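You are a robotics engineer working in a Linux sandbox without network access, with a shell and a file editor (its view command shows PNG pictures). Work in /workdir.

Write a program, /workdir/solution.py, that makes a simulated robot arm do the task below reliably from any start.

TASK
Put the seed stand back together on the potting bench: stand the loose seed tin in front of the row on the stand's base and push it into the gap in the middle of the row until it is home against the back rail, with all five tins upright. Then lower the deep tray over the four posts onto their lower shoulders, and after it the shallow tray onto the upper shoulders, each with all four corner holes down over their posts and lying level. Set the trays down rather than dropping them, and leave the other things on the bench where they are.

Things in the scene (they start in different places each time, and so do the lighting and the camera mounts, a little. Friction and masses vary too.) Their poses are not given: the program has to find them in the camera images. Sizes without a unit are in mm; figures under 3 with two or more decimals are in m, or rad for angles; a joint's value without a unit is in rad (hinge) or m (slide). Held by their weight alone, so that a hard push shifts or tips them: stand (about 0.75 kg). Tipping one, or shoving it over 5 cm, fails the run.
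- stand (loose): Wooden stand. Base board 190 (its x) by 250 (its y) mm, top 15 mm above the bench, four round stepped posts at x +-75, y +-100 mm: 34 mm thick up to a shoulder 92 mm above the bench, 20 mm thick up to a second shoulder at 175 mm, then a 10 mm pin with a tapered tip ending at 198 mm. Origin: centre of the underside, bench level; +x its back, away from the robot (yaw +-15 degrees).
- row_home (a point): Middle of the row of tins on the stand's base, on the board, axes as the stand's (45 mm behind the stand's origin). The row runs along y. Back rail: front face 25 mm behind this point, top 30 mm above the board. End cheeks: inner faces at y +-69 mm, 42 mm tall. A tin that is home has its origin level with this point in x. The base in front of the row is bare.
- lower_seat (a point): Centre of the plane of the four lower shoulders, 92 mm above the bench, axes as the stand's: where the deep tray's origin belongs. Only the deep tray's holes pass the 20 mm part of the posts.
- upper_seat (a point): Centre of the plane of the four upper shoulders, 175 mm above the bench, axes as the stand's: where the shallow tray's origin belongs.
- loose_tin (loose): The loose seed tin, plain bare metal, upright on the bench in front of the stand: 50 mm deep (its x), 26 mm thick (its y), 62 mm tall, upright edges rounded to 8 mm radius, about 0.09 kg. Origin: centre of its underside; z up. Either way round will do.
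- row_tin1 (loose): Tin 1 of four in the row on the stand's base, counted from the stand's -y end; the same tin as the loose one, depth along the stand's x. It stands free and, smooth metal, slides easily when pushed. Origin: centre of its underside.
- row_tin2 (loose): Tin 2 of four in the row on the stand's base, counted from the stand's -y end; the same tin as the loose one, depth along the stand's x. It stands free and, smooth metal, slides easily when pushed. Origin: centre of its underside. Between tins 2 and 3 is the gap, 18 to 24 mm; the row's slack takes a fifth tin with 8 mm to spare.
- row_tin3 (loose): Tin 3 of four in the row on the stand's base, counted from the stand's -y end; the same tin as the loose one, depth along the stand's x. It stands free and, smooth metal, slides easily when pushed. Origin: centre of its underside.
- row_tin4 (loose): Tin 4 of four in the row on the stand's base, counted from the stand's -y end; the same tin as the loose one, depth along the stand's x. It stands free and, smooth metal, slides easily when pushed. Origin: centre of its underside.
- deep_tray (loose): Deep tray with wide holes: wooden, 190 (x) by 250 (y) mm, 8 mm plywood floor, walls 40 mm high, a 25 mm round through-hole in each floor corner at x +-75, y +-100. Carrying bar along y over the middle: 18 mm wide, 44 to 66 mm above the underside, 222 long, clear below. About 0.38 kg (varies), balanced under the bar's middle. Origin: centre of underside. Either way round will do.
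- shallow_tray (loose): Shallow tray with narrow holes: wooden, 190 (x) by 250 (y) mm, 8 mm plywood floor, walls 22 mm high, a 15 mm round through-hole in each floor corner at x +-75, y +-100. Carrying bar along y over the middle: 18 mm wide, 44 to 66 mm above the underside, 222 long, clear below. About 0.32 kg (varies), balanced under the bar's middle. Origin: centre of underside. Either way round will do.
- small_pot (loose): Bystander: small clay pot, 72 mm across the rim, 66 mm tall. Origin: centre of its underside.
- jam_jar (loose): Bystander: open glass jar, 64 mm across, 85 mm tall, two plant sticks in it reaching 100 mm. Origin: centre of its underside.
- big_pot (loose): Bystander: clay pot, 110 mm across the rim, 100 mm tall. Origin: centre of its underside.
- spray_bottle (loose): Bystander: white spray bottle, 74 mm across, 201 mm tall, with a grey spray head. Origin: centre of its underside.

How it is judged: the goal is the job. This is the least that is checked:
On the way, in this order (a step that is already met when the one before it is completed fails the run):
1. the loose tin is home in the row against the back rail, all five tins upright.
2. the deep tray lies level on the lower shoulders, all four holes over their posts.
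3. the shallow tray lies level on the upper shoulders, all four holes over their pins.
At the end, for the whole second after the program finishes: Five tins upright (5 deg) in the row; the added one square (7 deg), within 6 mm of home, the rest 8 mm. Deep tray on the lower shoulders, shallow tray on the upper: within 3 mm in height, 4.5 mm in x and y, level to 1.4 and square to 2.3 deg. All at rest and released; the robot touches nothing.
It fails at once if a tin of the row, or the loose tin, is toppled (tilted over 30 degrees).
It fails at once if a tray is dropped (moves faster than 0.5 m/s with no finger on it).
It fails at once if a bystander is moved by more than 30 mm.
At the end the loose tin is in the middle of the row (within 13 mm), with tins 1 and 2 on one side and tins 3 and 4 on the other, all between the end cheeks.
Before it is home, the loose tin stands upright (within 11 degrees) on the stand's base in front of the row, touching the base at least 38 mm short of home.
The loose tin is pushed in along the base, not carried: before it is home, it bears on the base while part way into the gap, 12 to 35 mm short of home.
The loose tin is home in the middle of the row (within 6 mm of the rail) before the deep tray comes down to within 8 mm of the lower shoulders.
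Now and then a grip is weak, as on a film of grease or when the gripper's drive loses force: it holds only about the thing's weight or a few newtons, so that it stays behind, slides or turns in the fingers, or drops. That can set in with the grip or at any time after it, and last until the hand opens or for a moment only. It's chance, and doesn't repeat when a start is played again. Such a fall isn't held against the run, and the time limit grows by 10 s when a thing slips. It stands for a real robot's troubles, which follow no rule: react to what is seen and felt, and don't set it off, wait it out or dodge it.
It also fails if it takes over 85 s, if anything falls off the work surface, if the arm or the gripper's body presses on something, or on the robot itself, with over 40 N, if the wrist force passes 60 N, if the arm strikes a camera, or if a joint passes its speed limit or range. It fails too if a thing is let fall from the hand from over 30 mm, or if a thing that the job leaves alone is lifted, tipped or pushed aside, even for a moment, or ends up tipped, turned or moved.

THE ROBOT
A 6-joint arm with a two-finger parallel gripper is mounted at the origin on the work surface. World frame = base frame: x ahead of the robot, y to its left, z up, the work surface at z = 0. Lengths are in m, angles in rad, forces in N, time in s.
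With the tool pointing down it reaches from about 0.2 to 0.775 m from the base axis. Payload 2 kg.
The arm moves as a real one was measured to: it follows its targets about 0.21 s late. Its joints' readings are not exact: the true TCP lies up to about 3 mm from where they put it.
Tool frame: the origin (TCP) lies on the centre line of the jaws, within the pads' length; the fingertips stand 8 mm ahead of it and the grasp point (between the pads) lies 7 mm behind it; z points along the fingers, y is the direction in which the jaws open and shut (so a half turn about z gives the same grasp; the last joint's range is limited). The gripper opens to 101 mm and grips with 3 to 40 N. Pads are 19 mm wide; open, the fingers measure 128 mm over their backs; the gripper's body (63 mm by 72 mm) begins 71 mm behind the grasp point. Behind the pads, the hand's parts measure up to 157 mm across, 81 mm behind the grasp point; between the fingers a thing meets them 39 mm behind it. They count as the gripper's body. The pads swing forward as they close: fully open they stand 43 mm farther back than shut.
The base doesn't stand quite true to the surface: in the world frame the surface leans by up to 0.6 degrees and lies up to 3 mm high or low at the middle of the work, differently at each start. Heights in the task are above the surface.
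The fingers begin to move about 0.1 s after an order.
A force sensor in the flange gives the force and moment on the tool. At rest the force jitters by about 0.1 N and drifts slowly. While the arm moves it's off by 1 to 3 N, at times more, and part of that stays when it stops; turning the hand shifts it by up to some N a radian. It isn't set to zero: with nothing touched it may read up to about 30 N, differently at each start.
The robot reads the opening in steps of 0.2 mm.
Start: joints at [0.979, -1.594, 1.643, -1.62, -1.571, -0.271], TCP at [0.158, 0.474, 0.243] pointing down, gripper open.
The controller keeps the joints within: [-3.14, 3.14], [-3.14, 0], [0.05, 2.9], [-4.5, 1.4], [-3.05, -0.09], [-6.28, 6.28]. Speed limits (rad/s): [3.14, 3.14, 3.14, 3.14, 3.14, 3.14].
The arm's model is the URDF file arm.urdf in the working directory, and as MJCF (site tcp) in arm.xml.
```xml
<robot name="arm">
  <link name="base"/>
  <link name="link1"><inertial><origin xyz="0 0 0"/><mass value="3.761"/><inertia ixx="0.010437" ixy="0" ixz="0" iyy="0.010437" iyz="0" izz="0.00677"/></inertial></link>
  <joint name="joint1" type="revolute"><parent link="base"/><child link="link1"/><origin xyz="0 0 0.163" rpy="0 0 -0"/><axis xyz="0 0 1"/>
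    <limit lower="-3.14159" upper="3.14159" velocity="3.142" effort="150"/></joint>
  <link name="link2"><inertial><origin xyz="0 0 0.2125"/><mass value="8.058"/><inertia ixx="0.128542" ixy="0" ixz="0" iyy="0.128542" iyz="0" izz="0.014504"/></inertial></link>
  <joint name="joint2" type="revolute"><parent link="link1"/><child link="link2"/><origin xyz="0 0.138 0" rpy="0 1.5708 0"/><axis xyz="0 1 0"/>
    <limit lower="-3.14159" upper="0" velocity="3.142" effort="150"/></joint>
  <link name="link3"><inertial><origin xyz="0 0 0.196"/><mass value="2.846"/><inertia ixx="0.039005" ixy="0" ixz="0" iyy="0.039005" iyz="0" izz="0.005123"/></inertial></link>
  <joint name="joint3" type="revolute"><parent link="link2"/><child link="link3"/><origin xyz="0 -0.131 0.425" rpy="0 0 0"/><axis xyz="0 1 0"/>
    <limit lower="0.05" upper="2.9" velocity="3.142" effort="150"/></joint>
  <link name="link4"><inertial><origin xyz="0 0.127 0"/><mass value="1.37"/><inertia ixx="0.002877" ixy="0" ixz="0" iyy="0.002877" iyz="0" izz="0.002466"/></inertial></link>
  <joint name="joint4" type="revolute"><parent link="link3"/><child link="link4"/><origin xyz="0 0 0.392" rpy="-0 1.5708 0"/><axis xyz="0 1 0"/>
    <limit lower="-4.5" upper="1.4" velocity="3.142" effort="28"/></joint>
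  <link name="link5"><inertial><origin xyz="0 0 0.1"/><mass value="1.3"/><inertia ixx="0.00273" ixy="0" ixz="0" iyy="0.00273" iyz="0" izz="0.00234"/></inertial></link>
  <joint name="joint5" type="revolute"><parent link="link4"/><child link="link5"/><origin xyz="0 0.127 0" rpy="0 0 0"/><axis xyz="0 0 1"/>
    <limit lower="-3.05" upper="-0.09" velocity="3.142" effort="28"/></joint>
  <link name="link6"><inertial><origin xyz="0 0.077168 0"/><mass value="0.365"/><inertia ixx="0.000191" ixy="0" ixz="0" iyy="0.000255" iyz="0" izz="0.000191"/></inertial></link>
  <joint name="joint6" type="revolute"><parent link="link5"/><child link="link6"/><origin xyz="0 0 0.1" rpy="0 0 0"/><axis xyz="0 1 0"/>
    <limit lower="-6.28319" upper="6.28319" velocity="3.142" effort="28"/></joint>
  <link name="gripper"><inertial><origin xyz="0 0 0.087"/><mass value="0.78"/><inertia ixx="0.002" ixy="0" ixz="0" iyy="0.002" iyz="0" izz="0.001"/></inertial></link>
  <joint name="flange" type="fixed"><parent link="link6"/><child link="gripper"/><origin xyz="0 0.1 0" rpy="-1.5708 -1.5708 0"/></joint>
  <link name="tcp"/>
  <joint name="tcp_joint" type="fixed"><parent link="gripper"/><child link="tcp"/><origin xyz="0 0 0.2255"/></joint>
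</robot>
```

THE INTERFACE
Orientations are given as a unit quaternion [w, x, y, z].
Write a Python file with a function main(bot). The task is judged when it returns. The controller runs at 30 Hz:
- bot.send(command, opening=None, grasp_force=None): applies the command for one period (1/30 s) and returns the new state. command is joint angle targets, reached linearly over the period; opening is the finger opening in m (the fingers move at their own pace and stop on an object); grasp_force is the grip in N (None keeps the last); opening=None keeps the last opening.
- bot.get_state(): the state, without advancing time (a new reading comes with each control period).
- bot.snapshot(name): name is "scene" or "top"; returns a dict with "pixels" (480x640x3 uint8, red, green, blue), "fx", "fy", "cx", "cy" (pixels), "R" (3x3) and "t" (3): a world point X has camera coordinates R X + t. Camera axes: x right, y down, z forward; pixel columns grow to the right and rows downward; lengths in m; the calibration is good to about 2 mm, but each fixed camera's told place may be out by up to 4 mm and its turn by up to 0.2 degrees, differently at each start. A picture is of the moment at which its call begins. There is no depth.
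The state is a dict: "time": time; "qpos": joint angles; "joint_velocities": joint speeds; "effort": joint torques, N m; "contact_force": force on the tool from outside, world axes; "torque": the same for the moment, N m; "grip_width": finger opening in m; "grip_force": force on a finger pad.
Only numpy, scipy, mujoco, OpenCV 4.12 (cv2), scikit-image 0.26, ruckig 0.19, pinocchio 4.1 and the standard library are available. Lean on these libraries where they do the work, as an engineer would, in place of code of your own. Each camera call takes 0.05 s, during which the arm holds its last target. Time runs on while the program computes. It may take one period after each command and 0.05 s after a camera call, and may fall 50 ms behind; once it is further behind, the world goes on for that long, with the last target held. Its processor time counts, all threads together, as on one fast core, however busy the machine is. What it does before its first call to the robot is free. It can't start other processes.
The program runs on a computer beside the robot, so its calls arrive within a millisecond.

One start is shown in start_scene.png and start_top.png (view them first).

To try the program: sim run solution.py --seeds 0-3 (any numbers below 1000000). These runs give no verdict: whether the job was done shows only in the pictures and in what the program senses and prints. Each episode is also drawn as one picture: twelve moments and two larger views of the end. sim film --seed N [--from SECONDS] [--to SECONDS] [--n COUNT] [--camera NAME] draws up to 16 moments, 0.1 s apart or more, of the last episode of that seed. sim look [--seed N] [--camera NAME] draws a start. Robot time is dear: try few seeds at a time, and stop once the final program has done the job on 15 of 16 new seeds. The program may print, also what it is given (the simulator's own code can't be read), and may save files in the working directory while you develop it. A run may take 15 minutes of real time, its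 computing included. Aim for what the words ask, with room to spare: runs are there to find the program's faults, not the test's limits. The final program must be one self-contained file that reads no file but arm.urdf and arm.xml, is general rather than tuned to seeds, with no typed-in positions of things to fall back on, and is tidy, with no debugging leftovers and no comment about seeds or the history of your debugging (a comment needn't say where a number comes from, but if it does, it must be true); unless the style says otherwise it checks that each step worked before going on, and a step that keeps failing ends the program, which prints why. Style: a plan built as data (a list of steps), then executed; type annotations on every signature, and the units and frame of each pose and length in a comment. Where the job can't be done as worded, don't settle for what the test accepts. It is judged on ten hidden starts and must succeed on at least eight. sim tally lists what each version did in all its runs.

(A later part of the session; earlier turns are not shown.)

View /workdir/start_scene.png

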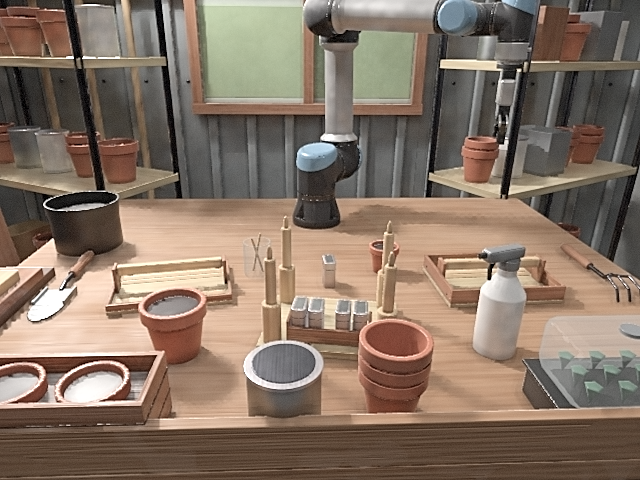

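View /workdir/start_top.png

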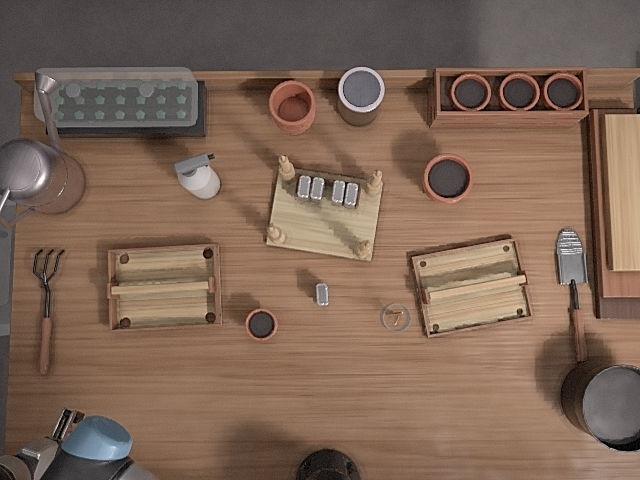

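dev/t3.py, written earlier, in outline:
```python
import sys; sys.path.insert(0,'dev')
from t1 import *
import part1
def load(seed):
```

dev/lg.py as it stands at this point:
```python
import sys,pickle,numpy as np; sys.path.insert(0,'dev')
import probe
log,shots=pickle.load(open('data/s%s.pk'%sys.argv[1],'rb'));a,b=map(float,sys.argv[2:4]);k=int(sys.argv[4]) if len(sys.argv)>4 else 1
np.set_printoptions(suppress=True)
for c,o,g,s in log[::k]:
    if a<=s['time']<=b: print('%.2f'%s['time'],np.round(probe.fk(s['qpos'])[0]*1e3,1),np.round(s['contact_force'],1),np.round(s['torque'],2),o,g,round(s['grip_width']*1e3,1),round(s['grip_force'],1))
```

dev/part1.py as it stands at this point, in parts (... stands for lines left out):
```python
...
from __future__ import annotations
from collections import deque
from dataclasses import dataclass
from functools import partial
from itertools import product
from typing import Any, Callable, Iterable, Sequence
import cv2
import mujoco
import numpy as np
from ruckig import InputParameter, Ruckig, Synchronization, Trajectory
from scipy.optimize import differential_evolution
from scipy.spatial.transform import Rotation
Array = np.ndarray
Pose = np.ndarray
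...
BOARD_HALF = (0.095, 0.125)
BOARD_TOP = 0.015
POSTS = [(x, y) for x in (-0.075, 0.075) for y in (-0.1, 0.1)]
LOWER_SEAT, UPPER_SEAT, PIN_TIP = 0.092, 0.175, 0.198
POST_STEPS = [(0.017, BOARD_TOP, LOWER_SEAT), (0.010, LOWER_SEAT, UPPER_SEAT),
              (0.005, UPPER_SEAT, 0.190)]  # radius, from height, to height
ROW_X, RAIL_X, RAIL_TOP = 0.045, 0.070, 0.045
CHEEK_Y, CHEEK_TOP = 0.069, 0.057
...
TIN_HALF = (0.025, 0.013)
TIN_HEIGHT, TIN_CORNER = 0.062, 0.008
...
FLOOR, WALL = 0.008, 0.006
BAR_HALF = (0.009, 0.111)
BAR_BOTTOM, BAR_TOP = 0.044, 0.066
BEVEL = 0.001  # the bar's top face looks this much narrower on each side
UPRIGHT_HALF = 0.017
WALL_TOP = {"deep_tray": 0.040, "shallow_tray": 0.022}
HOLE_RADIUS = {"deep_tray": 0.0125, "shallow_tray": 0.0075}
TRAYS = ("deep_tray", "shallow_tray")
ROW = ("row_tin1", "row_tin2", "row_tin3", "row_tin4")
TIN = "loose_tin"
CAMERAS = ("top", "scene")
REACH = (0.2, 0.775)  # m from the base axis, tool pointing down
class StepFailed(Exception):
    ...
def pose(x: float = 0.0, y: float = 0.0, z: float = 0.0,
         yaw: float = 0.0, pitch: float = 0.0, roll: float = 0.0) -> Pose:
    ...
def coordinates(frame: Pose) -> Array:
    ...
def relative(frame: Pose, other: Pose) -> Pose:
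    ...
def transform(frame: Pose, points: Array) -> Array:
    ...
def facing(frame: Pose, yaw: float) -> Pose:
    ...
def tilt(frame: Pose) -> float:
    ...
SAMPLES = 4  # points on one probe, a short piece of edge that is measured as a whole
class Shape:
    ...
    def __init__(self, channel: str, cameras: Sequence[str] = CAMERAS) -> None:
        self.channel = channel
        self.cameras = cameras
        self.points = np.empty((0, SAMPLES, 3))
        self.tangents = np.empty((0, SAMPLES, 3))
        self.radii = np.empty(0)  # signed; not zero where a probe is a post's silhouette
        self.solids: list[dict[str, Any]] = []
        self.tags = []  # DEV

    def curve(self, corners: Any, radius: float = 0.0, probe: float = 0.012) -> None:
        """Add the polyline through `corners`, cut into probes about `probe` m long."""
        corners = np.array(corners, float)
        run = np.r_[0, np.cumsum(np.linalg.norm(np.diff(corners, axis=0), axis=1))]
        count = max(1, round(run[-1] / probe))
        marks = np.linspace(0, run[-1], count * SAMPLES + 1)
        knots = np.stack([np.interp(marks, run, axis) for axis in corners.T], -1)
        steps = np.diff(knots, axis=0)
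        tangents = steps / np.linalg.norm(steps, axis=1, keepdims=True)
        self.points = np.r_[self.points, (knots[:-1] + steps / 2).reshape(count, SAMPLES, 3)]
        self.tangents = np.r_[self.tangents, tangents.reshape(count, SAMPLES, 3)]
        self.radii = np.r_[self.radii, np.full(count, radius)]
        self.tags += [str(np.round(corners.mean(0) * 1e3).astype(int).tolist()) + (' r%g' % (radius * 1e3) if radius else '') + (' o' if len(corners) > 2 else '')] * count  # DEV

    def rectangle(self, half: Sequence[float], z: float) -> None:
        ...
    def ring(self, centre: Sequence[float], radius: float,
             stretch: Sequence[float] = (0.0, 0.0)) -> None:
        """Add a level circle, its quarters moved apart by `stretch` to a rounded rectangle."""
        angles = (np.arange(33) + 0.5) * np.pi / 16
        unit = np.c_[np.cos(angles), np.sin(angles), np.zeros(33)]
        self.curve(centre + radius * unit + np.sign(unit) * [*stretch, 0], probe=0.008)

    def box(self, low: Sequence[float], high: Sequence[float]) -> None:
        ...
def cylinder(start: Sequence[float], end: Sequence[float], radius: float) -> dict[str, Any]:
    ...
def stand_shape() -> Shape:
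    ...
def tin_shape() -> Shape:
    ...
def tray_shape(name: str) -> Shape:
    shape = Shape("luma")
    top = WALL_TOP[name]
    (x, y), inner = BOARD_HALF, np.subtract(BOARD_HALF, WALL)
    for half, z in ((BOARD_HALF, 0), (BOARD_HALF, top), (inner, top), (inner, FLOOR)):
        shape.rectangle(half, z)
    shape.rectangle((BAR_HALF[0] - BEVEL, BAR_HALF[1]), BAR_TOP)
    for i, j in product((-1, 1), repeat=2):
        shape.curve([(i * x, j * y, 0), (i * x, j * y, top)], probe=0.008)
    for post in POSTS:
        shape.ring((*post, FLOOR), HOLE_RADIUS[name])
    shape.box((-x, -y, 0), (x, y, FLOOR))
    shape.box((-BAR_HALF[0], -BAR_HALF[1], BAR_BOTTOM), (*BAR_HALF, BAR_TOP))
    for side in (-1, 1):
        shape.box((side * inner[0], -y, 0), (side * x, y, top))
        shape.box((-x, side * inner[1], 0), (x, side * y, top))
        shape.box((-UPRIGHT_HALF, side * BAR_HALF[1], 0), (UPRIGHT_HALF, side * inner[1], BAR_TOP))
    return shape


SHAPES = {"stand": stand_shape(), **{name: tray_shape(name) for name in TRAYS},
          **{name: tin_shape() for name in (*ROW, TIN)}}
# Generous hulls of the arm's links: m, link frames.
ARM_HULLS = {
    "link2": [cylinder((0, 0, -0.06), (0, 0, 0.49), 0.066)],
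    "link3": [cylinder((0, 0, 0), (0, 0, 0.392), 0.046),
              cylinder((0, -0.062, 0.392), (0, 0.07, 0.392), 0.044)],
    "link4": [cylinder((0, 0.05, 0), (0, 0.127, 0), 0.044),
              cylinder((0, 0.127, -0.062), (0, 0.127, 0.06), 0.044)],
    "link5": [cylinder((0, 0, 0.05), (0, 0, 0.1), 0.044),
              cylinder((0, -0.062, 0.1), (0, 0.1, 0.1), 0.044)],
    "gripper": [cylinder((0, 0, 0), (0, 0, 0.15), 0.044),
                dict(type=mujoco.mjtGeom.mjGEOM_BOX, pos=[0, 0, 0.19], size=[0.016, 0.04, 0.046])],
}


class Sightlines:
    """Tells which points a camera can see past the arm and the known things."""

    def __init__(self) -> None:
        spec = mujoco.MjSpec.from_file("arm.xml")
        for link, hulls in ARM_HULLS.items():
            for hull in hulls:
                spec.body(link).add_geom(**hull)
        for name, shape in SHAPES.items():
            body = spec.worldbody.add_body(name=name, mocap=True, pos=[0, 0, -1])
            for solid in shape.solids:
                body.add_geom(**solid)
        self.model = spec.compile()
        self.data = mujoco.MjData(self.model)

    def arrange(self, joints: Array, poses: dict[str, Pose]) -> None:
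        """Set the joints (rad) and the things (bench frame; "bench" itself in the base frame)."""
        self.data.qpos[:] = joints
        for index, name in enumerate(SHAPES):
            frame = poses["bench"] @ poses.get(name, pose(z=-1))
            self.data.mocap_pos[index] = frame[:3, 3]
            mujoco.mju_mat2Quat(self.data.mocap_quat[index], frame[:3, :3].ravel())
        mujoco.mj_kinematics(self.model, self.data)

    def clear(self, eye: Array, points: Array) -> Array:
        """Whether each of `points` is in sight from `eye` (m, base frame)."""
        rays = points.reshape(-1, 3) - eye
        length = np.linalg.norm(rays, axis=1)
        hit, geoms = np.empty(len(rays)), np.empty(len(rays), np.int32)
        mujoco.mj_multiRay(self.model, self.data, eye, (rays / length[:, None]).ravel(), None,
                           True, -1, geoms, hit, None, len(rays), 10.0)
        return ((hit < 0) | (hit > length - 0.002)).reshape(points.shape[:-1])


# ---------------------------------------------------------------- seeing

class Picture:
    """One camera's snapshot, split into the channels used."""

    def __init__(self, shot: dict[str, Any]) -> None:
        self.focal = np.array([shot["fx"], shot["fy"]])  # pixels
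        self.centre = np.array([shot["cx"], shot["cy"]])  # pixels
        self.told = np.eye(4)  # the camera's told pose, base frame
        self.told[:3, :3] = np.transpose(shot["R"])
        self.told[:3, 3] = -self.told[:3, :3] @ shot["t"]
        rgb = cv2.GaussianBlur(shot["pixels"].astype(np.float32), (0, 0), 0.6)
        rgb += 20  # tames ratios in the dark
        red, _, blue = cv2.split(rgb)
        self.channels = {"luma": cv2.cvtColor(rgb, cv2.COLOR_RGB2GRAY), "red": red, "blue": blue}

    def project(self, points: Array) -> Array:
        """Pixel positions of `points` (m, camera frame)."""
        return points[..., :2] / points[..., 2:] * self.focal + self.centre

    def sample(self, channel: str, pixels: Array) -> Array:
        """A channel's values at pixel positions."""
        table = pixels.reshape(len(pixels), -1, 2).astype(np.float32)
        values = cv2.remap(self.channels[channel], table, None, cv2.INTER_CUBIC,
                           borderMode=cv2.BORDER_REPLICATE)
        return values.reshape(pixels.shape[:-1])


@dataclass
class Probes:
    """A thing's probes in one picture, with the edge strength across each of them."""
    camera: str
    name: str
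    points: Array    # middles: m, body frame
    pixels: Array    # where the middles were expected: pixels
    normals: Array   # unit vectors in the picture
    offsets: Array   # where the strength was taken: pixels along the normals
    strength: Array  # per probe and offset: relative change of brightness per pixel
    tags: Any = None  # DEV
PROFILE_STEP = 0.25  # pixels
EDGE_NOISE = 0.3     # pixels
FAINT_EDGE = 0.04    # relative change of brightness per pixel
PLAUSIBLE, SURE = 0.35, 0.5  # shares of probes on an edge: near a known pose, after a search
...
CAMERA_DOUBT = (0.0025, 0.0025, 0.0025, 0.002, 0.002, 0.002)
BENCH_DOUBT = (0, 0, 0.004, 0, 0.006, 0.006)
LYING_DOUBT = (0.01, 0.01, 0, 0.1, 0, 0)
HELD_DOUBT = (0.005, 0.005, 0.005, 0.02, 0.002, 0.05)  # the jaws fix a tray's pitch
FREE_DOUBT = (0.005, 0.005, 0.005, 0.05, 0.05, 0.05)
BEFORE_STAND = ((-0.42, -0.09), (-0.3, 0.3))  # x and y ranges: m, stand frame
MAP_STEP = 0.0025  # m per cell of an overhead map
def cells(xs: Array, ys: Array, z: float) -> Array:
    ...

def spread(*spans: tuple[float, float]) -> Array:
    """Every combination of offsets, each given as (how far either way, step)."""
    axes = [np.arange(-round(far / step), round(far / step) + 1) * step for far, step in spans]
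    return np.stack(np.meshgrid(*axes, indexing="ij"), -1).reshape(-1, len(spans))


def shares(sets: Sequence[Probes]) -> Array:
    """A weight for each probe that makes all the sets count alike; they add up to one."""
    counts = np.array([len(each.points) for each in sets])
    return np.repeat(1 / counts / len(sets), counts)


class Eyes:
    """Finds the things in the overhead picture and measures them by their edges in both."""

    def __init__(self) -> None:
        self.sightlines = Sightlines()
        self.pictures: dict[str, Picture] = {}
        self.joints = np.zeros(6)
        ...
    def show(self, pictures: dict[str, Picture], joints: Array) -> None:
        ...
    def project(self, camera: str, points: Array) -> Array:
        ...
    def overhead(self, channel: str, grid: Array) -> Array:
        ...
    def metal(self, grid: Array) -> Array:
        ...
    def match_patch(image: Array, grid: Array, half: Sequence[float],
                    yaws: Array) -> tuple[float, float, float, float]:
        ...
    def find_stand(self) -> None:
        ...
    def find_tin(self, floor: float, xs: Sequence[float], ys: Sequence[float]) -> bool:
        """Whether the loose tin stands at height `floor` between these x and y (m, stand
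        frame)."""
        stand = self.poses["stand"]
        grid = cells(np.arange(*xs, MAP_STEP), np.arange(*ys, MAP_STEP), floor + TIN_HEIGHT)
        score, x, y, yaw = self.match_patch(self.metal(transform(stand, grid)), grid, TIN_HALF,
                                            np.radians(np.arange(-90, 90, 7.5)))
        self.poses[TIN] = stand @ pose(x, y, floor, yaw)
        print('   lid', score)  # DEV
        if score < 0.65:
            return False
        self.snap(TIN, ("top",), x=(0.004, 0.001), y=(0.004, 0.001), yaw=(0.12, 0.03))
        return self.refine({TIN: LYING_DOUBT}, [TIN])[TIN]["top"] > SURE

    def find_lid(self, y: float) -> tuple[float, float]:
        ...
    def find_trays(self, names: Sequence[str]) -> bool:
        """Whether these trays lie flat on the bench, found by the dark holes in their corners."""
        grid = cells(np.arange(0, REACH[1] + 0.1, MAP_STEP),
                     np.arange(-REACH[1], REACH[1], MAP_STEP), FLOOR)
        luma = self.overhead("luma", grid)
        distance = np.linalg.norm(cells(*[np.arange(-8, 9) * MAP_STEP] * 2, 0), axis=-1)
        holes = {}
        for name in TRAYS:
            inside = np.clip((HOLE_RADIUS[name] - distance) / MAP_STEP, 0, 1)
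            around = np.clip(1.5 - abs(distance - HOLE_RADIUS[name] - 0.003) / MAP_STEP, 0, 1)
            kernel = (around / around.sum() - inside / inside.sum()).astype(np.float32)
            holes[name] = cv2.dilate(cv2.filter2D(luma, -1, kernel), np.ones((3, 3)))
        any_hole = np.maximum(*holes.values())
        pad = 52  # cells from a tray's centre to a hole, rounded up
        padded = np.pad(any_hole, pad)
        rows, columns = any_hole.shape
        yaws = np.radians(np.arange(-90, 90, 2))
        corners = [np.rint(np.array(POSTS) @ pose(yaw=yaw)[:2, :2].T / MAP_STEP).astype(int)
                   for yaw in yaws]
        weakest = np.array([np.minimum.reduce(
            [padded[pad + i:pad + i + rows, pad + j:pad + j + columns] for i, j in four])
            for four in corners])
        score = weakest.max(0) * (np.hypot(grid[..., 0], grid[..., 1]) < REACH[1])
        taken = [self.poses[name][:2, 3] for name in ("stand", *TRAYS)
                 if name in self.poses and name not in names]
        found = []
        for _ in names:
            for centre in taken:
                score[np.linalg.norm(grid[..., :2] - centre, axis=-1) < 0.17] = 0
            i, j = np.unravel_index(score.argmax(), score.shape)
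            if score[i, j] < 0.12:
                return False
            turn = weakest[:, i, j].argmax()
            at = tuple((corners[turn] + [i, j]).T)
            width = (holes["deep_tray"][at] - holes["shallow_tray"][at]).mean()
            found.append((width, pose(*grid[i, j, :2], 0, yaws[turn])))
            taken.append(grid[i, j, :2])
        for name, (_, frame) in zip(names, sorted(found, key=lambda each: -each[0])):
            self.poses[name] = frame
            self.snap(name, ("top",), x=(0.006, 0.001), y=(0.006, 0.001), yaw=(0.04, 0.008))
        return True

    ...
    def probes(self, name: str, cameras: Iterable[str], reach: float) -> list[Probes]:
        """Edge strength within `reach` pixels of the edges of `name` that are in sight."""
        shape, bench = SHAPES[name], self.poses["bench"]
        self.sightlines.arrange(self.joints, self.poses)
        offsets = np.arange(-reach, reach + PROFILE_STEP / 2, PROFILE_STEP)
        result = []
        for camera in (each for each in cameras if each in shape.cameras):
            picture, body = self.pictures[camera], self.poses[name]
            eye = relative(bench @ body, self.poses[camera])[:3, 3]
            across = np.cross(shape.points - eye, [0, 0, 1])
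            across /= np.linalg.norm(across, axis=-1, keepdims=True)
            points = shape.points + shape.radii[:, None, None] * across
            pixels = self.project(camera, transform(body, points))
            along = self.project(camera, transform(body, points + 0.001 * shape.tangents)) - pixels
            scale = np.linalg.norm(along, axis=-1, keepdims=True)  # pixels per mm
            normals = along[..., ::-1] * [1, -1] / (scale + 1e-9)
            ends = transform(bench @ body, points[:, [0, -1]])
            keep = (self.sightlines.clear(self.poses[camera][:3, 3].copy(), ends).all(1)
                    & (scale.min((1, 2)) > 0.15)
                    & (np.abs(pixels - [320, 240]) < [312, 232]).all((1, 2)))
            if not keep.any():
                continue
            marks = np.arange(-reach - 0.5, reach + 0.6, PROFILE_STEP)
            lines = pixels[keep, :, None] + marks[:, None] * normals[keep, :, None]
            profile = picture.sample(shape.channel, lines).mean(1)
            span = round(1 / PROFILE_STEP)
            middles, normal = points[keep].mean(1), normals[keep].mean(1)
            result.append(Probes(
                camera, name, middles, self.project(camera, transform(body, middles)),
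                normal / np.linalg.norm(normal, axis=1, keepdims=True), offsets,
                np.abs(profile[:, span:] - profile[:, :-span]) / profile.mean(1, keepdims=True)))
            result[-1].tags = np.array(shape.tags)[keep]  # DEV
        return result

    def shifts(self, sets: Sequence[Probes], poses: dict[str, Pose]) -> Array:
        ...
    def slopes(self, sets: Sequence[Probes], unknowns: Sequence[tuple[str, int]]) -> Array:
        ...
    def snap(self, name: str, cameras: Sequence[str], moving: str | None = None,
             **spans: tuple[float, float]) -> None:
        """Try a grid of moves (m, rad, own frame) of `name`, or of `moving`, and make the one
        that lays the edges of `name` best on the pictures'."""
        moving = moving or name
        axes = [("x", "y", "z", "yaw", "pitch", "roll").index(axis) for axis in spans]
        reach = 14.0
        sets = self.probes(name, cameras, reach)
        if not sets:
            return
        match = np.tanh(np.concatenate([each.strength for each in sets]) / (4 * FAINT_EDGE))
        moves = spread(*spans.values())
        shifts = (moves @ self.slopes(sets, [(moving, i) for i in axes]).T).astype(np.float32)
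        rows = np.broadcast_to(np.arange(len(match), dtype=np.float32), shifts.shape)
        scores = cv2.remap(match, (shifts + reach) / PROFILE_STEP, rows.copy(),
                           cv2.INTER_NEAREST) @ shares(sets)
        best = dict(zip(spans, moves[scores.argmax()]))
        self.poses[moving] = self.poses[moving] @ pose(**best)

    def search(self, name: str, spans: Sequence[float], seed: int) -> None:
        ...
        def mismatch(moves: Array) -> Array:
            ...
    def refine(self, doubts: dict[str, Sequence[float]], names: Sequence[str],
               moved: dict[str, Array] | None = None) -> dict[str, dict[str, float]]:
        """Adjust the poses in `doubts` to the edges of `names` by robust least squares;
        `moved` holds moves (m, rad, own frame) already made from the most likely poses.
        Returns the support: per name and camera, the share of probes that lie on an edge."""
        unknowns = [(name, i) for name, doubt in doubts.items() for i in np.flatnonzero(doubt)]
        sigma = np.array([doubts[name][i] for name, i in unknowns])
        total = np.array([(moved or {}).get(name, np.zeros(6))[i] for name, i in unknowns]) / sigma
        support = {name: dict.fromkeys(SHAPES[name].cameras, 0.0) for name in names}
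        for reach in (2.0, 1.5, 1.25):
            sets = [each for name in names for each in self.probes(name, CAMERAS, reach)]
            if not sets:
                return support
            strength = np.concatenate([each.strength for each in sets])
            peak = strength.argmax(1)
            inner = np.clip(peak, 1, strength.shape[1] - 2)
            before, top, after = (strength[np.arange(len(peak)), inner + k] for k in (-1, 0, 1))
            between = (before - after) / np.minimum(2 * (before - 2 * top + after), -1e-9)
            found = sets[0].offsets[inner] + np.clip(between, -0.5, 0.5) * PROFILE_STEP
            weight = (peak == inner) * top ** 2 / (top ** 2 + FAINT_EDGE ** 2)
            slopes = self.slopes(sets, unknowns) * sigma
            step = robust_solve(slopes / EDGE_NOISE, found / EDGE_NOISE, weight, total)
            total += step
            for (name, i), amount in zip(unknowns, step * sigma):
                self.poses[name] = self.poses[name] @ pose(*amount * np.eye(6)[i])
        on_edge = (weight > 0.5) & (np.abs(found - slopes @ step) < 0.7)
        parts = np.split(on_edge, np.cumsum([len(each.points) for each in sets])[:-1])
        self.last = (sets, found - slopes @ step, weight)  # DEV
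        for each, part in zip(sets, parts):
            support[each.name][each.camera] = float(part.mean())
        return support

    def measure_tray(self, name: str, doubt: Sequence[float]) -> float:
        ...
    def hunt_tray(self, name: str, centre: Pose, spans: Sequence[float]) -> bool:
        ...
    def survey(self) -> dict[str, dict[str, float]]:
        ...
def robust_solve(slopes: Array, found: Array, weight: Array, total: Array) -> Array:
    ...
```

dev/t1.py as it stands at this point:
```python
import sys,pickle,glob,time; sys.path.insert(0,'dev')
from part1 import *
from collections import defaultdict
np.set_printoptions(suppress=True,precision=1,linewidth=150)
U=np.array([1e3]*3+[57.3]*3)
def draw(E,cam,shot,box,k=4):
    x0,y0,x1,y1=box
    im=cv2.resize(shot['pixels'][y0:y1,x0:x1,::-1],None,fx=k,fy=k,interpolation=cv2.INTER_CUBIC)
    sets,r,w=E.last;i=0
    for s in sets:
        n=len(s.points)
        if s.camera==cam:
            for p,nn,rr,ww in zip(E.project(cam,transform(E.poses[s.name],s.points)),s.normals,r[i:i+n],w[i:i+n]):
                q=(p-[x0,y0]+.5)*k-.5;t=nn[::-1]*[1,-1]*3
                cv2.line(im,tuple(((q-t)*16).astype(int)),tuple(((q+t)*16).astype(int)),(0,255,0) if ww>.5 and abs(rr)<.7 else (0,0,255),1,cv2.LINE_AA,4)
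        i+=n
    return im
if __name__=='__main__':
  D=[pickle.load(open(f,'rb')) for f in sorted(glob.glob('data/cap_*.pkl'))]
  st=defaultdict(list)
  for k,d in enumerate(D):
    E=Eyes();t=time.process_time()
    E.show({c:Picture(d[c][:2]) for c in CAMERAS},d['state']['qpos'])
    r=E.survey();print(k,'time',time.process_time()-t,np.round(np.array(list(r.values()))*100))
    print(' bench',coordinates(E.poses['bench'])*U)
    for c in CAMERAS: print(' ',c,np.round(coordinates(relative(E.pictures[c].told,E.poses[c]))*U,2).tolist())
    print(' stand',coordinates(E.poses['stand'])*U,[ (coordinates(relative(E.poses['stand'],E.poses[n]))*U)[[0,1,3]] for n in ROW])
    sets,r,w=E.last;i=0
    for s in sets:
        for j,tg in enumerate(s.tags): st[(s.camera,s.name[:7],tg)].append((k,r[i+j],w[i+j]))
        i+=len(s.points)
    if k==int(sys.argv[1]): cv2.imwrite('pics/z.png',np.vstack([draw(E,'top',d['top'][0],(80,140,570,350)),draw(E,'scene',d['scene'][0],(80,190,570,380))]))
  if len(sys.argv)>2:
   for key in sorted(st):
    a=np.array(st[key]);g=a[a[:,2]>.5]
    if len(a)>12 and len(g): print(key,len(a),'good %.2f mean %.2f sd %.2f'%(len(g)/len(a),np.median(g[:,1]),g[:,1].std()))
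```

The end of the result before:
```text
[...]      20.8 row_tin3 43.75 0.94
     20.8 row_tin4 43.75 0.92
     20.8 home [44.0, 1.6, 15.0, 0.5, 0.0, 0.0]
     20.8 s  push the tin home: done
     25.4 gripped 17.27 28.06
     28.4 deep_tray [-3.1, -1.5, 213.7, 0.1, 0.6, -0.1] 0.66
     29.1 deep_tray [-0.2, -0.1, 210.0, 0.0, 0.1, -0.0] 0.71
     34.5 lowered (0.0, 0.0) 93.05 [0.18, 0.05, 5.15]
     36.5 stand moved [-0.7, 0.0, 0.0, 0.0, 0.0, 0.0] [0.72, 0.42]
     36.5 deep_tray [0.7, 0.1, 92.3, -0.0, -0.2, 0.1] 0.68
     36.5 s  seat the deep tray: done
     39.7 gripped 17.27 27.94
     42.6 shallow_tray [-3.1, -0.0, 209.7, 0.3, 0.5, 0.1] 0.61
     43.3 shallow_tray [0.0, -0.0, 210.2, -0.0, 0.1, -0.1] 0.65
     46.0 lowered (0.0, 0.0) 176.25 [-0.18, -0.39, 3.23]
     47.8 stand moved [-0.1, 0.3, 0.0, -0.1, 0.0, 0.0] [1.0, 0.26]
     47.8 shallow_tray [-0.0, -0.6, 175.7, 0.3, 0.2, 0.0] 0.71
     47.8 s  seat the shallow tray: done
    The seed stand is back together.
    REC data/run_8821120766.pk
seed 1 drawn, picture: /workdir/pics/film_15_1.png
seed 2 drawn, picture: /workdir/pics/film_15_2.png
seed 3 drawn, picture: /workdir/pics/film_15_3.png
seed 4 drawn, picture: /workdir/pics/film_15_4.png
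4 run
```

```bash
cd /workdir; export OMP_NUM_THREADS=1 OPENBLAS_NUM_THREADS=1; cat > dev/t6.py <<'E'
import sys; sys.path.insert(0,'dev')
from t3 import *
S=load(1);E=Eyes();s=show(E,S[0]);print(E.survey()['shallow_tray'])
print(coordinates(E.poses['shallow_tray'])*U,coordinates(E.poses['deep_tray'])*U)
a=draw(E,'top',s[1],(80,220,250,360),5)
s=show(E,S,34.7);print(E.refine({'shallow_tray':LYING_DOUBT},['shallow_tray']),coordinates(E.poses['shallow_tray'])*U)
b=draw(E,'top',s[1],(80,220,250,360),5)
cv2.imwrite('pics/z.png',np.hstack([a,b]))
E
python dev/t6.py; python dev/lg.py 1 37.5 39.0 2
```

View /workdir/pics/z.png

```text
   lid 0.8892534375190735
{'top': 0.6629213483146067, 'scene': 0.3684210526315789}
[499.6 369.3   0.  -15.4   0.    0. ] [ 432.  -331.8    0.    -8.9    0.     0. ]
{'shallow_tray': {'top': 0.6704119850187266, 'scene': 0.3333333333333333}} [499.6 369.4   0.  -15.4   0.    0. ]
37.55 [501.4 362.1  40.5] [ 2.1 -9.2 -3.9] [-0.12 -0.   -0.13] 0.05 30.0 50.0 0.0
37.62 [501.5 362.1  40.8] [ 2.2 -9.1 -3.8] [-0.12 -0.   -0.1 ] 0.0 30.0 50.0 0.0
37.68 [501.6 362.1  41.1] [ 2.2 -9.2 -4.3] [-0.12 -0.02 -0.11] 0.0 30.0 47.0 0.0
37.75 [501.6 362.1  41.3] [ 2.1 -9.4 -4.4] [-0.13 -0.02 -0.13] 0.0 30.0 38.6 0.0
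37.82 [501.6 362.1  41.4] [ 2.  -9.3 -4.4] [-0.11  0.   -0.11] 0.0 30.0 30.1 0.0
37.88 [501.5 362.2  41.5] [ 0.7 -8.5 -3.3] [ 0.05  0.44 -0.13] 0.0 30.0 21.7 0.5
37.95 [501.6 362.2  41.7] [ 0.9 -8.8 -2.1] [-0.03  0.32 -0.1 ] 0.0 30.0 17.3 28.1
38.02 [501.6 362.2  41.7] [ 1.4 -9.1 -2.2] [-0.06  0.18 -0.09] 0.0 30.0 17.3 28.1
38.08 [501.6 362.2  41.7] [ 1.3 -8.9 -2.3] [-0.08  0.15 -0.08] 0.0 30.0 17.3 28.1
38.15 [501.6 362.2  41.7] [ 2.4 -8.2 -4.3] [ 0.08 -0.14 -0.11] 0.0 30.0 17.3 27.9
38.22 [501.3 362.   42.1] [ 2.  -9.2 -9. ] [-0.09 -0.   -0.11] 0.0 30.0 17.3 27.3
38.28 [501.1 361.9  44.8] [ 3.2 -9.7 -9.4] [-0.13 -0.01 -0.14] 0.0 30.0 17.3 27.2
38.35 [501.1 361.8  51.4] [ 2.9 -9.9 -8.7] [-0.15  0.01 -0.13] 0.0 30.0 17.3 27.2
38.42 [501.2 361.8  62.3] [ 1.8 -7.9 -9.4] [-0.14 -0.   -0.11] 0.0 30.0 17.3 27.2
38.48 [501.3 361.8  77.4] [ 2.6 -8.7 -9.2] [-0.14  0.01 -0.13] 0.0 30.0 17.3 27.2
38.55 [501.5 361.8  96.4] [  3.7  -7.8 -11.1] [-0.15 -0.01 -0.09] 0.0 30.0 17.3 27.2
38.62 [501.8 361.8 118.8] [ 3.  -9.2 -9.2] [-0.14  0.01 -0.12] 0.0 30.0 17.3 27.2
38.68 [502.  361.8 142.6] [ 2.  -8.1 -8.7] [-0.15  0.   -0.11] 0.0 30.0 17.3 27.3
38.75 [502.2 361.7 166.5] [ 2.3 -9.4 -7.5] [-0.15  0.01 -0.12] 0.0 30.0 17.3 27.3
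38.82 [502.4 361.7 190.2] [  2.8 -10.2  -6.5] [-0.14  0.03 -0.11] 0.0 30.0 17.3 27.3
38.88 [502.6 361.6 212.9] [ 1.5 -9.2 -9. ] [-0.17  0.01 -0.12] 0.0 30.0 17.3 27.3
38.95 [502.8 361.6 232.9] [ 1.  -8.5 -7.2] [-0.15  0.03 -0.11] 0.0 30.0 17.3 27.3
```

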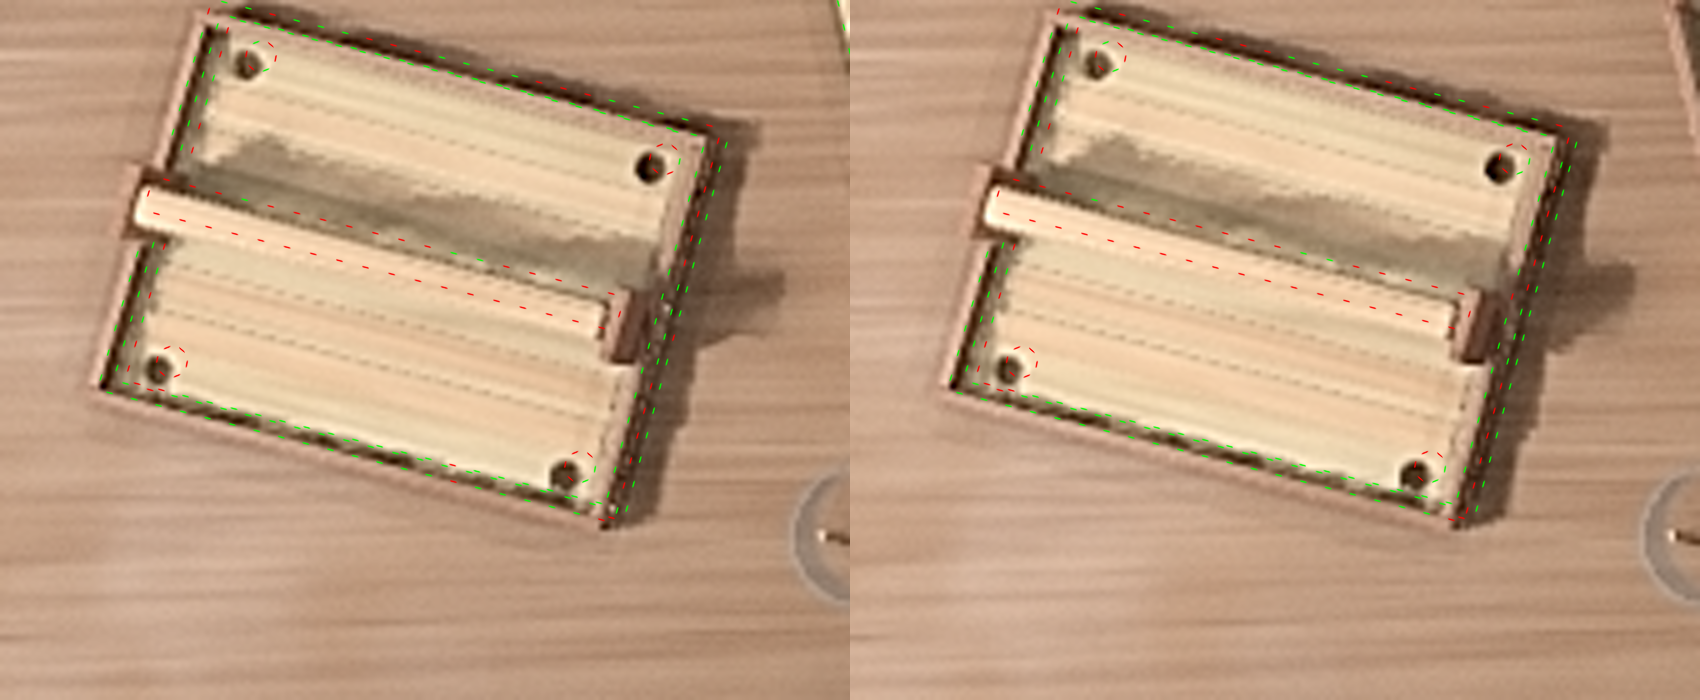

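```bash
cd /workdir; export OMP_NUM_THREADS=1 OPENBLAS_NUM_THREADS=1; python - <<'E'
s=open('dev/part1.py').read()
def rep(a,b):
    global s
    assert s.count(a)>=1,a
    s=s.replace(a,b)
rep('''            self.snap(name, ("top",), x=(0.006, 0.001), y=(0.006, 0.001), yaw=(0.04, 0.008))
        return True
''','''            self.centre_on_holes(name)
        return True

    def centre_on_holes(self, name: str) -> None:
        """Move a tray on the bench to where its holes are darkest against their rims."""
        moves = spread((0.006, 0.001), (0.006, 0.001), (0.04, 0.008))  # x, y (m), yaw (rad)
        posts = np.array(POSTS) @ [1, 1j]
        circle = np.exp(np.arange(8) * np.pi / 4 * 1j)
        contrast = np.zeros(len(moves))
        for side in (-1, 1):
            ring = (posts[:, None] + (HOLE_RADIUS[name] + side * 0.0025) * circle).ravel()
            flat = ring * np.exp(moves[:, 2:] * 1j) + moves[:, :1] + moves[:, 1:2] * 1j
            points = np.stack(np.broadcast_arrays(flat.real, flat.imag, FLOOR), -1)
            contrast += side * self.overhead("luma", transform(self.poses[name], points)).mean(1)
        x, y, yaw = moves[contrast.argmax()]
        self.poses[name] = self.poses[name] @ pose(x, y, 0, yaw)
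''')
open('dev/part1.py','w').write(s)
E
cat > dev/t7.py <<'E'
import sys; sys.path.insert(0,'dev')
from t3 import *
D=[pickle.load(open(f,'rb')) for f in sorted(glob.glob('data/cap_*.pkl'))]
for d in D:
    E=Eyes();E.show({c:Picture(d[c][0]) for c in CAMERAS},d['state']['qpos']);r=E.survey()
    sets,rr,w=E.last;i=0;o=[]
    for s in sets:
        n=len(s.points)
        if s.name in TRAYS and s.camera=='top':
            h=np.array([t.endswith(' o') for t in s.tags]);o.append(round(float(((w[i:i+n]>.5)&(abs(rr[i:i+n])<.7))[h].mean()),2))
        i+=n
    print('holes',o,[np.round(list(r[n].values()),2).tolist() for n in TRAYS],(coordinates(E.poses['bench'])*U)[[2,4,5]])
cases=[(0,41.6,'deep_tray',.211),(0,62,'shallow_tray',.211),(1,27.3,'deep_tray',.215),(1,41.6,'shallow_tray',.21),(2,27.5,'deep_tray',.2146),(2,41.3,'shallow_tray',.208),(3,22.9,'deep_tray',.215),(3,36.5,'shallow_tray',.214),(4,29.1,'deep_tray',.21),(4,43.3,'shallow_tray',.21),(1,34.7,'deep_tray',.092),(2,45.8,'shallow_tray',.175),(4,36.5,'deep_tray',.092),(4,47.8,'shallow_tray',.175)]
for seed,t,name,z in cases:
    S=load(seed);E=Eyes();show(E,S[0]);E.survey();s=show(E,S,t);del E.poses[TIN]
    E.poses[name]=E.poses['stand']@pose(z=z);E.measure_tray(name,HELD_DOUBT)
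    sets=E.probes(name,CAMERAS,14.);moves=spread((.009,.001),(.009,.001),(.006,.001));sl=E.slopes(sets,[(name,i) for i in range(3)])
    sh=(moves@sl.T).astype(np.float32);rows=np.broadcast_to(np.arange(sh.shape[1],dtype=np.float32),sh.shape).copy()
    st=np.concatenate([e.strength for e in sets]);tags=np.concatenate([e.tags for e in sets])
    special=np.array([t.endswith(' o') or t.split(',')[0][-2:]=='95' and '125' in t for t in tags])
    out=[]
    for g0,wt in ((.16,1),(.16,3),(.08,1),(.08,3),(.04,3)):
        M=cv2.remap(np.tanh(st/g0),(sh+14)/PROFILE_STEP,rows,cv2.INTER_NEAREST)
        w=shares(sets)*np.where(special,wt,1);sc=M@w/w.sum()
        near=np.abs(moves).max(1)<.0025;k=np.where(near,0,sc).argmax();out.append('%.3f %s'%(sc[near].max()-sc[k],(moves[k]*1e3).astype(int).tolist()))
    print(seed,name[:4],*out,sep=' | ')
E
python dev/t7.py | grep -v lid
```

```text
holes [0.82, 0.88] [[0.68, 0.52], [0.68, 0.52]] [0.4 0.4 0.1]
holes [0.85, 0.79] [[0.72, 0.6], [0.7, 0.44]] [-3.1 -0.2  0.5]
holes [0.8, 0.88] [[0.76, 0.59], [0.65, 0.58]] [-8.5 -0.7  0.1]
holes [0.8, 0.92] [[0.73, 0.52], [0.68, 0.47]] [3.3 0.  0.4]
holes [0.85, 0.96] [[0.76, 0.51], [0.68, 0.5]] [-4.7 -0.1  0.4]
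holes [0.9, 0.96] [[0.68, 0.56], [0.68, 0.5]] [ 4.1  0.4 -0.1]
holes [0.8, 0.96] [[0.79, 0.52], [0.75, 0.71]] [1.1 0.1 0. ]
holes [0.9, 0.88] [[0.7, 0.55], [0.62, 0.61]] [-2.2 -0.3  0.4]
0 | deep | 0.061 [-4, 0, -1] | 0.038 [-1, 1, 4] | 0.043 [-4, -1, -1] | 0.032 [-1, 1, 4] | 0.021 [-2, 1, 3]
0 | shal | 0.053 [-4, -1, -2] | 0.088 [1, 1, -3] | 0.029 [-4, -1, -2] | 0.057 [-4, -1, -2] | 0.028 [1, -1, -3]
1 | deep | 0.072 [-4, 0, -1] | 0.088 [-3, 0, -1] | 0.055 [-5, 0, -2] | 0.073 [0, 3, 0] | 0.038 [1, -1, 3]
1 | shal | 0.056 [-4, 1, -2] | 0.078 [-3, 1, -2] | 0.045 [-3, 1, -2] | 0.062 [-3, 0, -2] | 0.032 [4, 0, 0]
2 | deep | 0.071 [-4, 0, -1] | 0.080 [-3, 0, -1] | 0.051 [-4, 0, -1] | 0.063 [-3, 0, -1] | 0.029 [-3, 1, -1]
2 | shal | 0.035 [-4, 0, -2] | 0.066 [-4, 0, -2] | 0.028 [-4, -1, -2] | 0.054 [-4, -1, -2] | 0.032 [1, 1, -4]
3 | deep | 0.062 [-5, 0, -2] | 0.076 [3, 0, 1] | 0.055 [-5, 0, -3] | 0.075 [3, 0, 1] | 0.055 [0, 0, -3]
3 | shal | 0.039 [-4, 0, -2] | 0.060 [3, 0, 0] | 0.037 [-4, 0, -3] | 0.054 [-4, 0, -3] | 0.023 [-4, 0, -3]
4 | deep | 0.077 [4, 0, 1] | 0.092 [4, 0, 2] | 0.064 [4, 0, 1] | 0.073 [4, 0, 1] | 0.047 [3, 0, 2]
4 | shal | 0.056 [-5, 0, -2] | 0.076 [-5, 0, -2] | 0.045 [-5, 0, -2] | 0.060 [-4, 0, -1] | 0.035 [-4, 0, -1]
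1 | deep | 0.053 [-6, 1, -4] | 0.051 [-3, 0, -2] | 0.058 [-6, 2, -4] | 0.049 [-4, 0, -2] | 0.037 [-5, 0, -2]
2 | shal | 0.043 [-5, 0, -2] | 0.057 [-5, 0, -2] | 0.026 [-5, 0, -2] | 0.036 [-5, 0, -2] | 0.021 [-5, 0, -2]
4 | deep | 0.068 [4, 0, 2] | 0.077 [1, 0, -3] | 0.053 [4, 0, 2] | 0.059 [4, 0, 2] | 0.019 [4, 0, 2]
4 | shal | 0.070 [-5, 0, -2] | 0.077 [-5, 0, -2] | 0.052 [-5, 0, -2] | 0.055 [-5, 0, -2] | 0.032 [1, 0, -3]
```

```bash
cd /workdir; export OMP_NUM_THREADS=1 OPENBLAS_NUM_THREADS=1; python - <<'E'
s=open('dev/part1.py').read()
def rep(a,b):
    global s
    assert s.count(a)>=1,a
    s=s.replace(a,b)
rep('''        self.solids: list''','''        self.votes = np.empty(0)  # how much a probe counts when fits are compared
        self.solids: list''')
rep('''    def curve(self, corners: Any, radius: float = 0.0, probe: float = 0.012) -> None:''','''    def curve(self, corners: Any, radius: float = 0.0, probe: float = 0.012,
              vote: float = 1.0) -> None:''')
rep('''        self.tags += [''','''        self.votes = np.r_[self.votes, np.full(count, vote)]
        self.tags += [''')
rep('''stretch: Sequence[float] = (0.0, 0.0)) -> None:''','''stretch: Sequence[float] = (0.0, 0.0), vote: float = 1.0) -> None:''')
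rep('''[*stretch, 0], probe=0.008)''','''[*stretch, 0], probe=0.008, vote=vote)''')
rep('''    for i, j in product((-1, 1), repeat=2):
        shape.curve([(i * x, j * y, 0), (i * x, j * y, top)], probe=0.008)''','''    # Corners and holes count more: unlike the long edges they have no look-alikes beside them.
    for i, j in product((-1, 1), repeat=2):
        shape.curve([(i * x, j * y, 0), (i * x, j * y, top)], probe=0.008, vote=3)''')
rep('''HOLE_RADIUS[name])
    shape.box''','''HOLE_RADIUS[name], vote=3)
    shape.box''')
rep('''    tags: Any = None''','''    votes: Array     # the probes' weights, adding up to one
    tags: Any = None''')
rep('''profile.mean(1, keepdims=True)))''','''profile.mean(1, keepdims=True),
                shape.votes[keep] / shape.votes[keep].sum()))''')
i=s.index("def shares(");j=s.index("class Eyes:");s=s[:i]+s[j:]
rep("@ shares(sets)","@ np.concatenate([each.votes for each in sets])")
rep("float(part.mean())","float(part @ each.votes)")
rep("        if score < 0.65:\n","        if score < 0.5:\n")
open('dev/part1.py','w').write(s)
E
cat > dev/t8.py <<'E'
import sys; sys.path.insert(0,'dev')
from t3 import *
D=pickle.load(open(sorted(glob.glob('data/cap_*.pkl'))[4],'rb'))
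orig=Eyes.match_patch
def mp(*a):
    r=orig(*a);print('%.2f'%r[0],end=' ');return r
Eyes.match_patch=staticmethod(mp)
for f in open('/tmp/l.txt'):
    sh=dict(D['top'][0]);sh['pixels']=cv2.imread(f.strip())[...,::-1].copy()
    E=Eyes();E.show({'top':Picture(sh),'scene':Picture(D['scene'][0])},D['state']['qpos'])
    E.find_stand();a=E.find_tin(0,*BEFORE_STAND);T=E.poses[TIN];b=E.find_trays(TRAYS)
    G=transform(E.poses['stand'],cells(np.arange(-.07,0,.005),np.arange(-.05,.05,.005),.077));board=E.metal(G).mean()
    lid=E.find_lid(.053)
    u,v=E.project('top',transform(T,np.array([0,0,.06]))).astype(int);sh['pixels'][v-16:v+16,u-16:u+16]=sh['pixels'][v+50:v+82,u-16:u+16]
    E.show({'top':Picture(sh),'scene':Picture(D['scene'][0])},D['state']['qpos']);c=E.find_tin(0,*BEFORE_STAND)
    print(a,b,c,'deep y %.2f board %.2f'%(E.poses['deep_tray'][1,3],board),np.round(lid[1],2))
E
python dev/t8.py | tr -d '\n' | sed 's/   lid [0-9.]*//g; s/\(board [0-9.]* [0-9]\.[0-9][0-9]\?\)/\1\n/g'
```

```text
0.68 0.87  True True False deep y 0.35 board 0.00 0.98
0.66 0.87  True True False deep y 0.34 board 0.10 0.99
0.70 0.91  True True False deep y -0.37 board 0.00 0.98
0.69 0.87  True True False deep y 0.37 board 0.02 0.98
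0.70 0.91  True True False deep y 0.34 board 0.08 0.99
0.66 0.84  True True False deep y 0.60 board 0.04 0.98
0.69 0.86  True True False deep y 0.33 board 0.01 0.98
0.68 0.87  True True False deep y 0.35 board 0.11 0.98
0.71 0.86  True True False deep y 0.32 board 0.01 0.97
0.71 0.88  True True False deep y 0.36 board 0.07 0.96
0.67 0.81  True True False deep y -0.36 board 0.01 0.94
0.67 0.81  True True False deep y -0.36 board 0.02 0.95
0.63 0.94  True True False deep y 0.34 board 0.30 1.00
.69 0.87  True True False deep y 0.32 board 0.07 0.97
0.70 0.87  True True False deep y 0.35 board 0.00 0.98
0.65 0.82  True True False deep y -0.37 board 0.00 0.92
```

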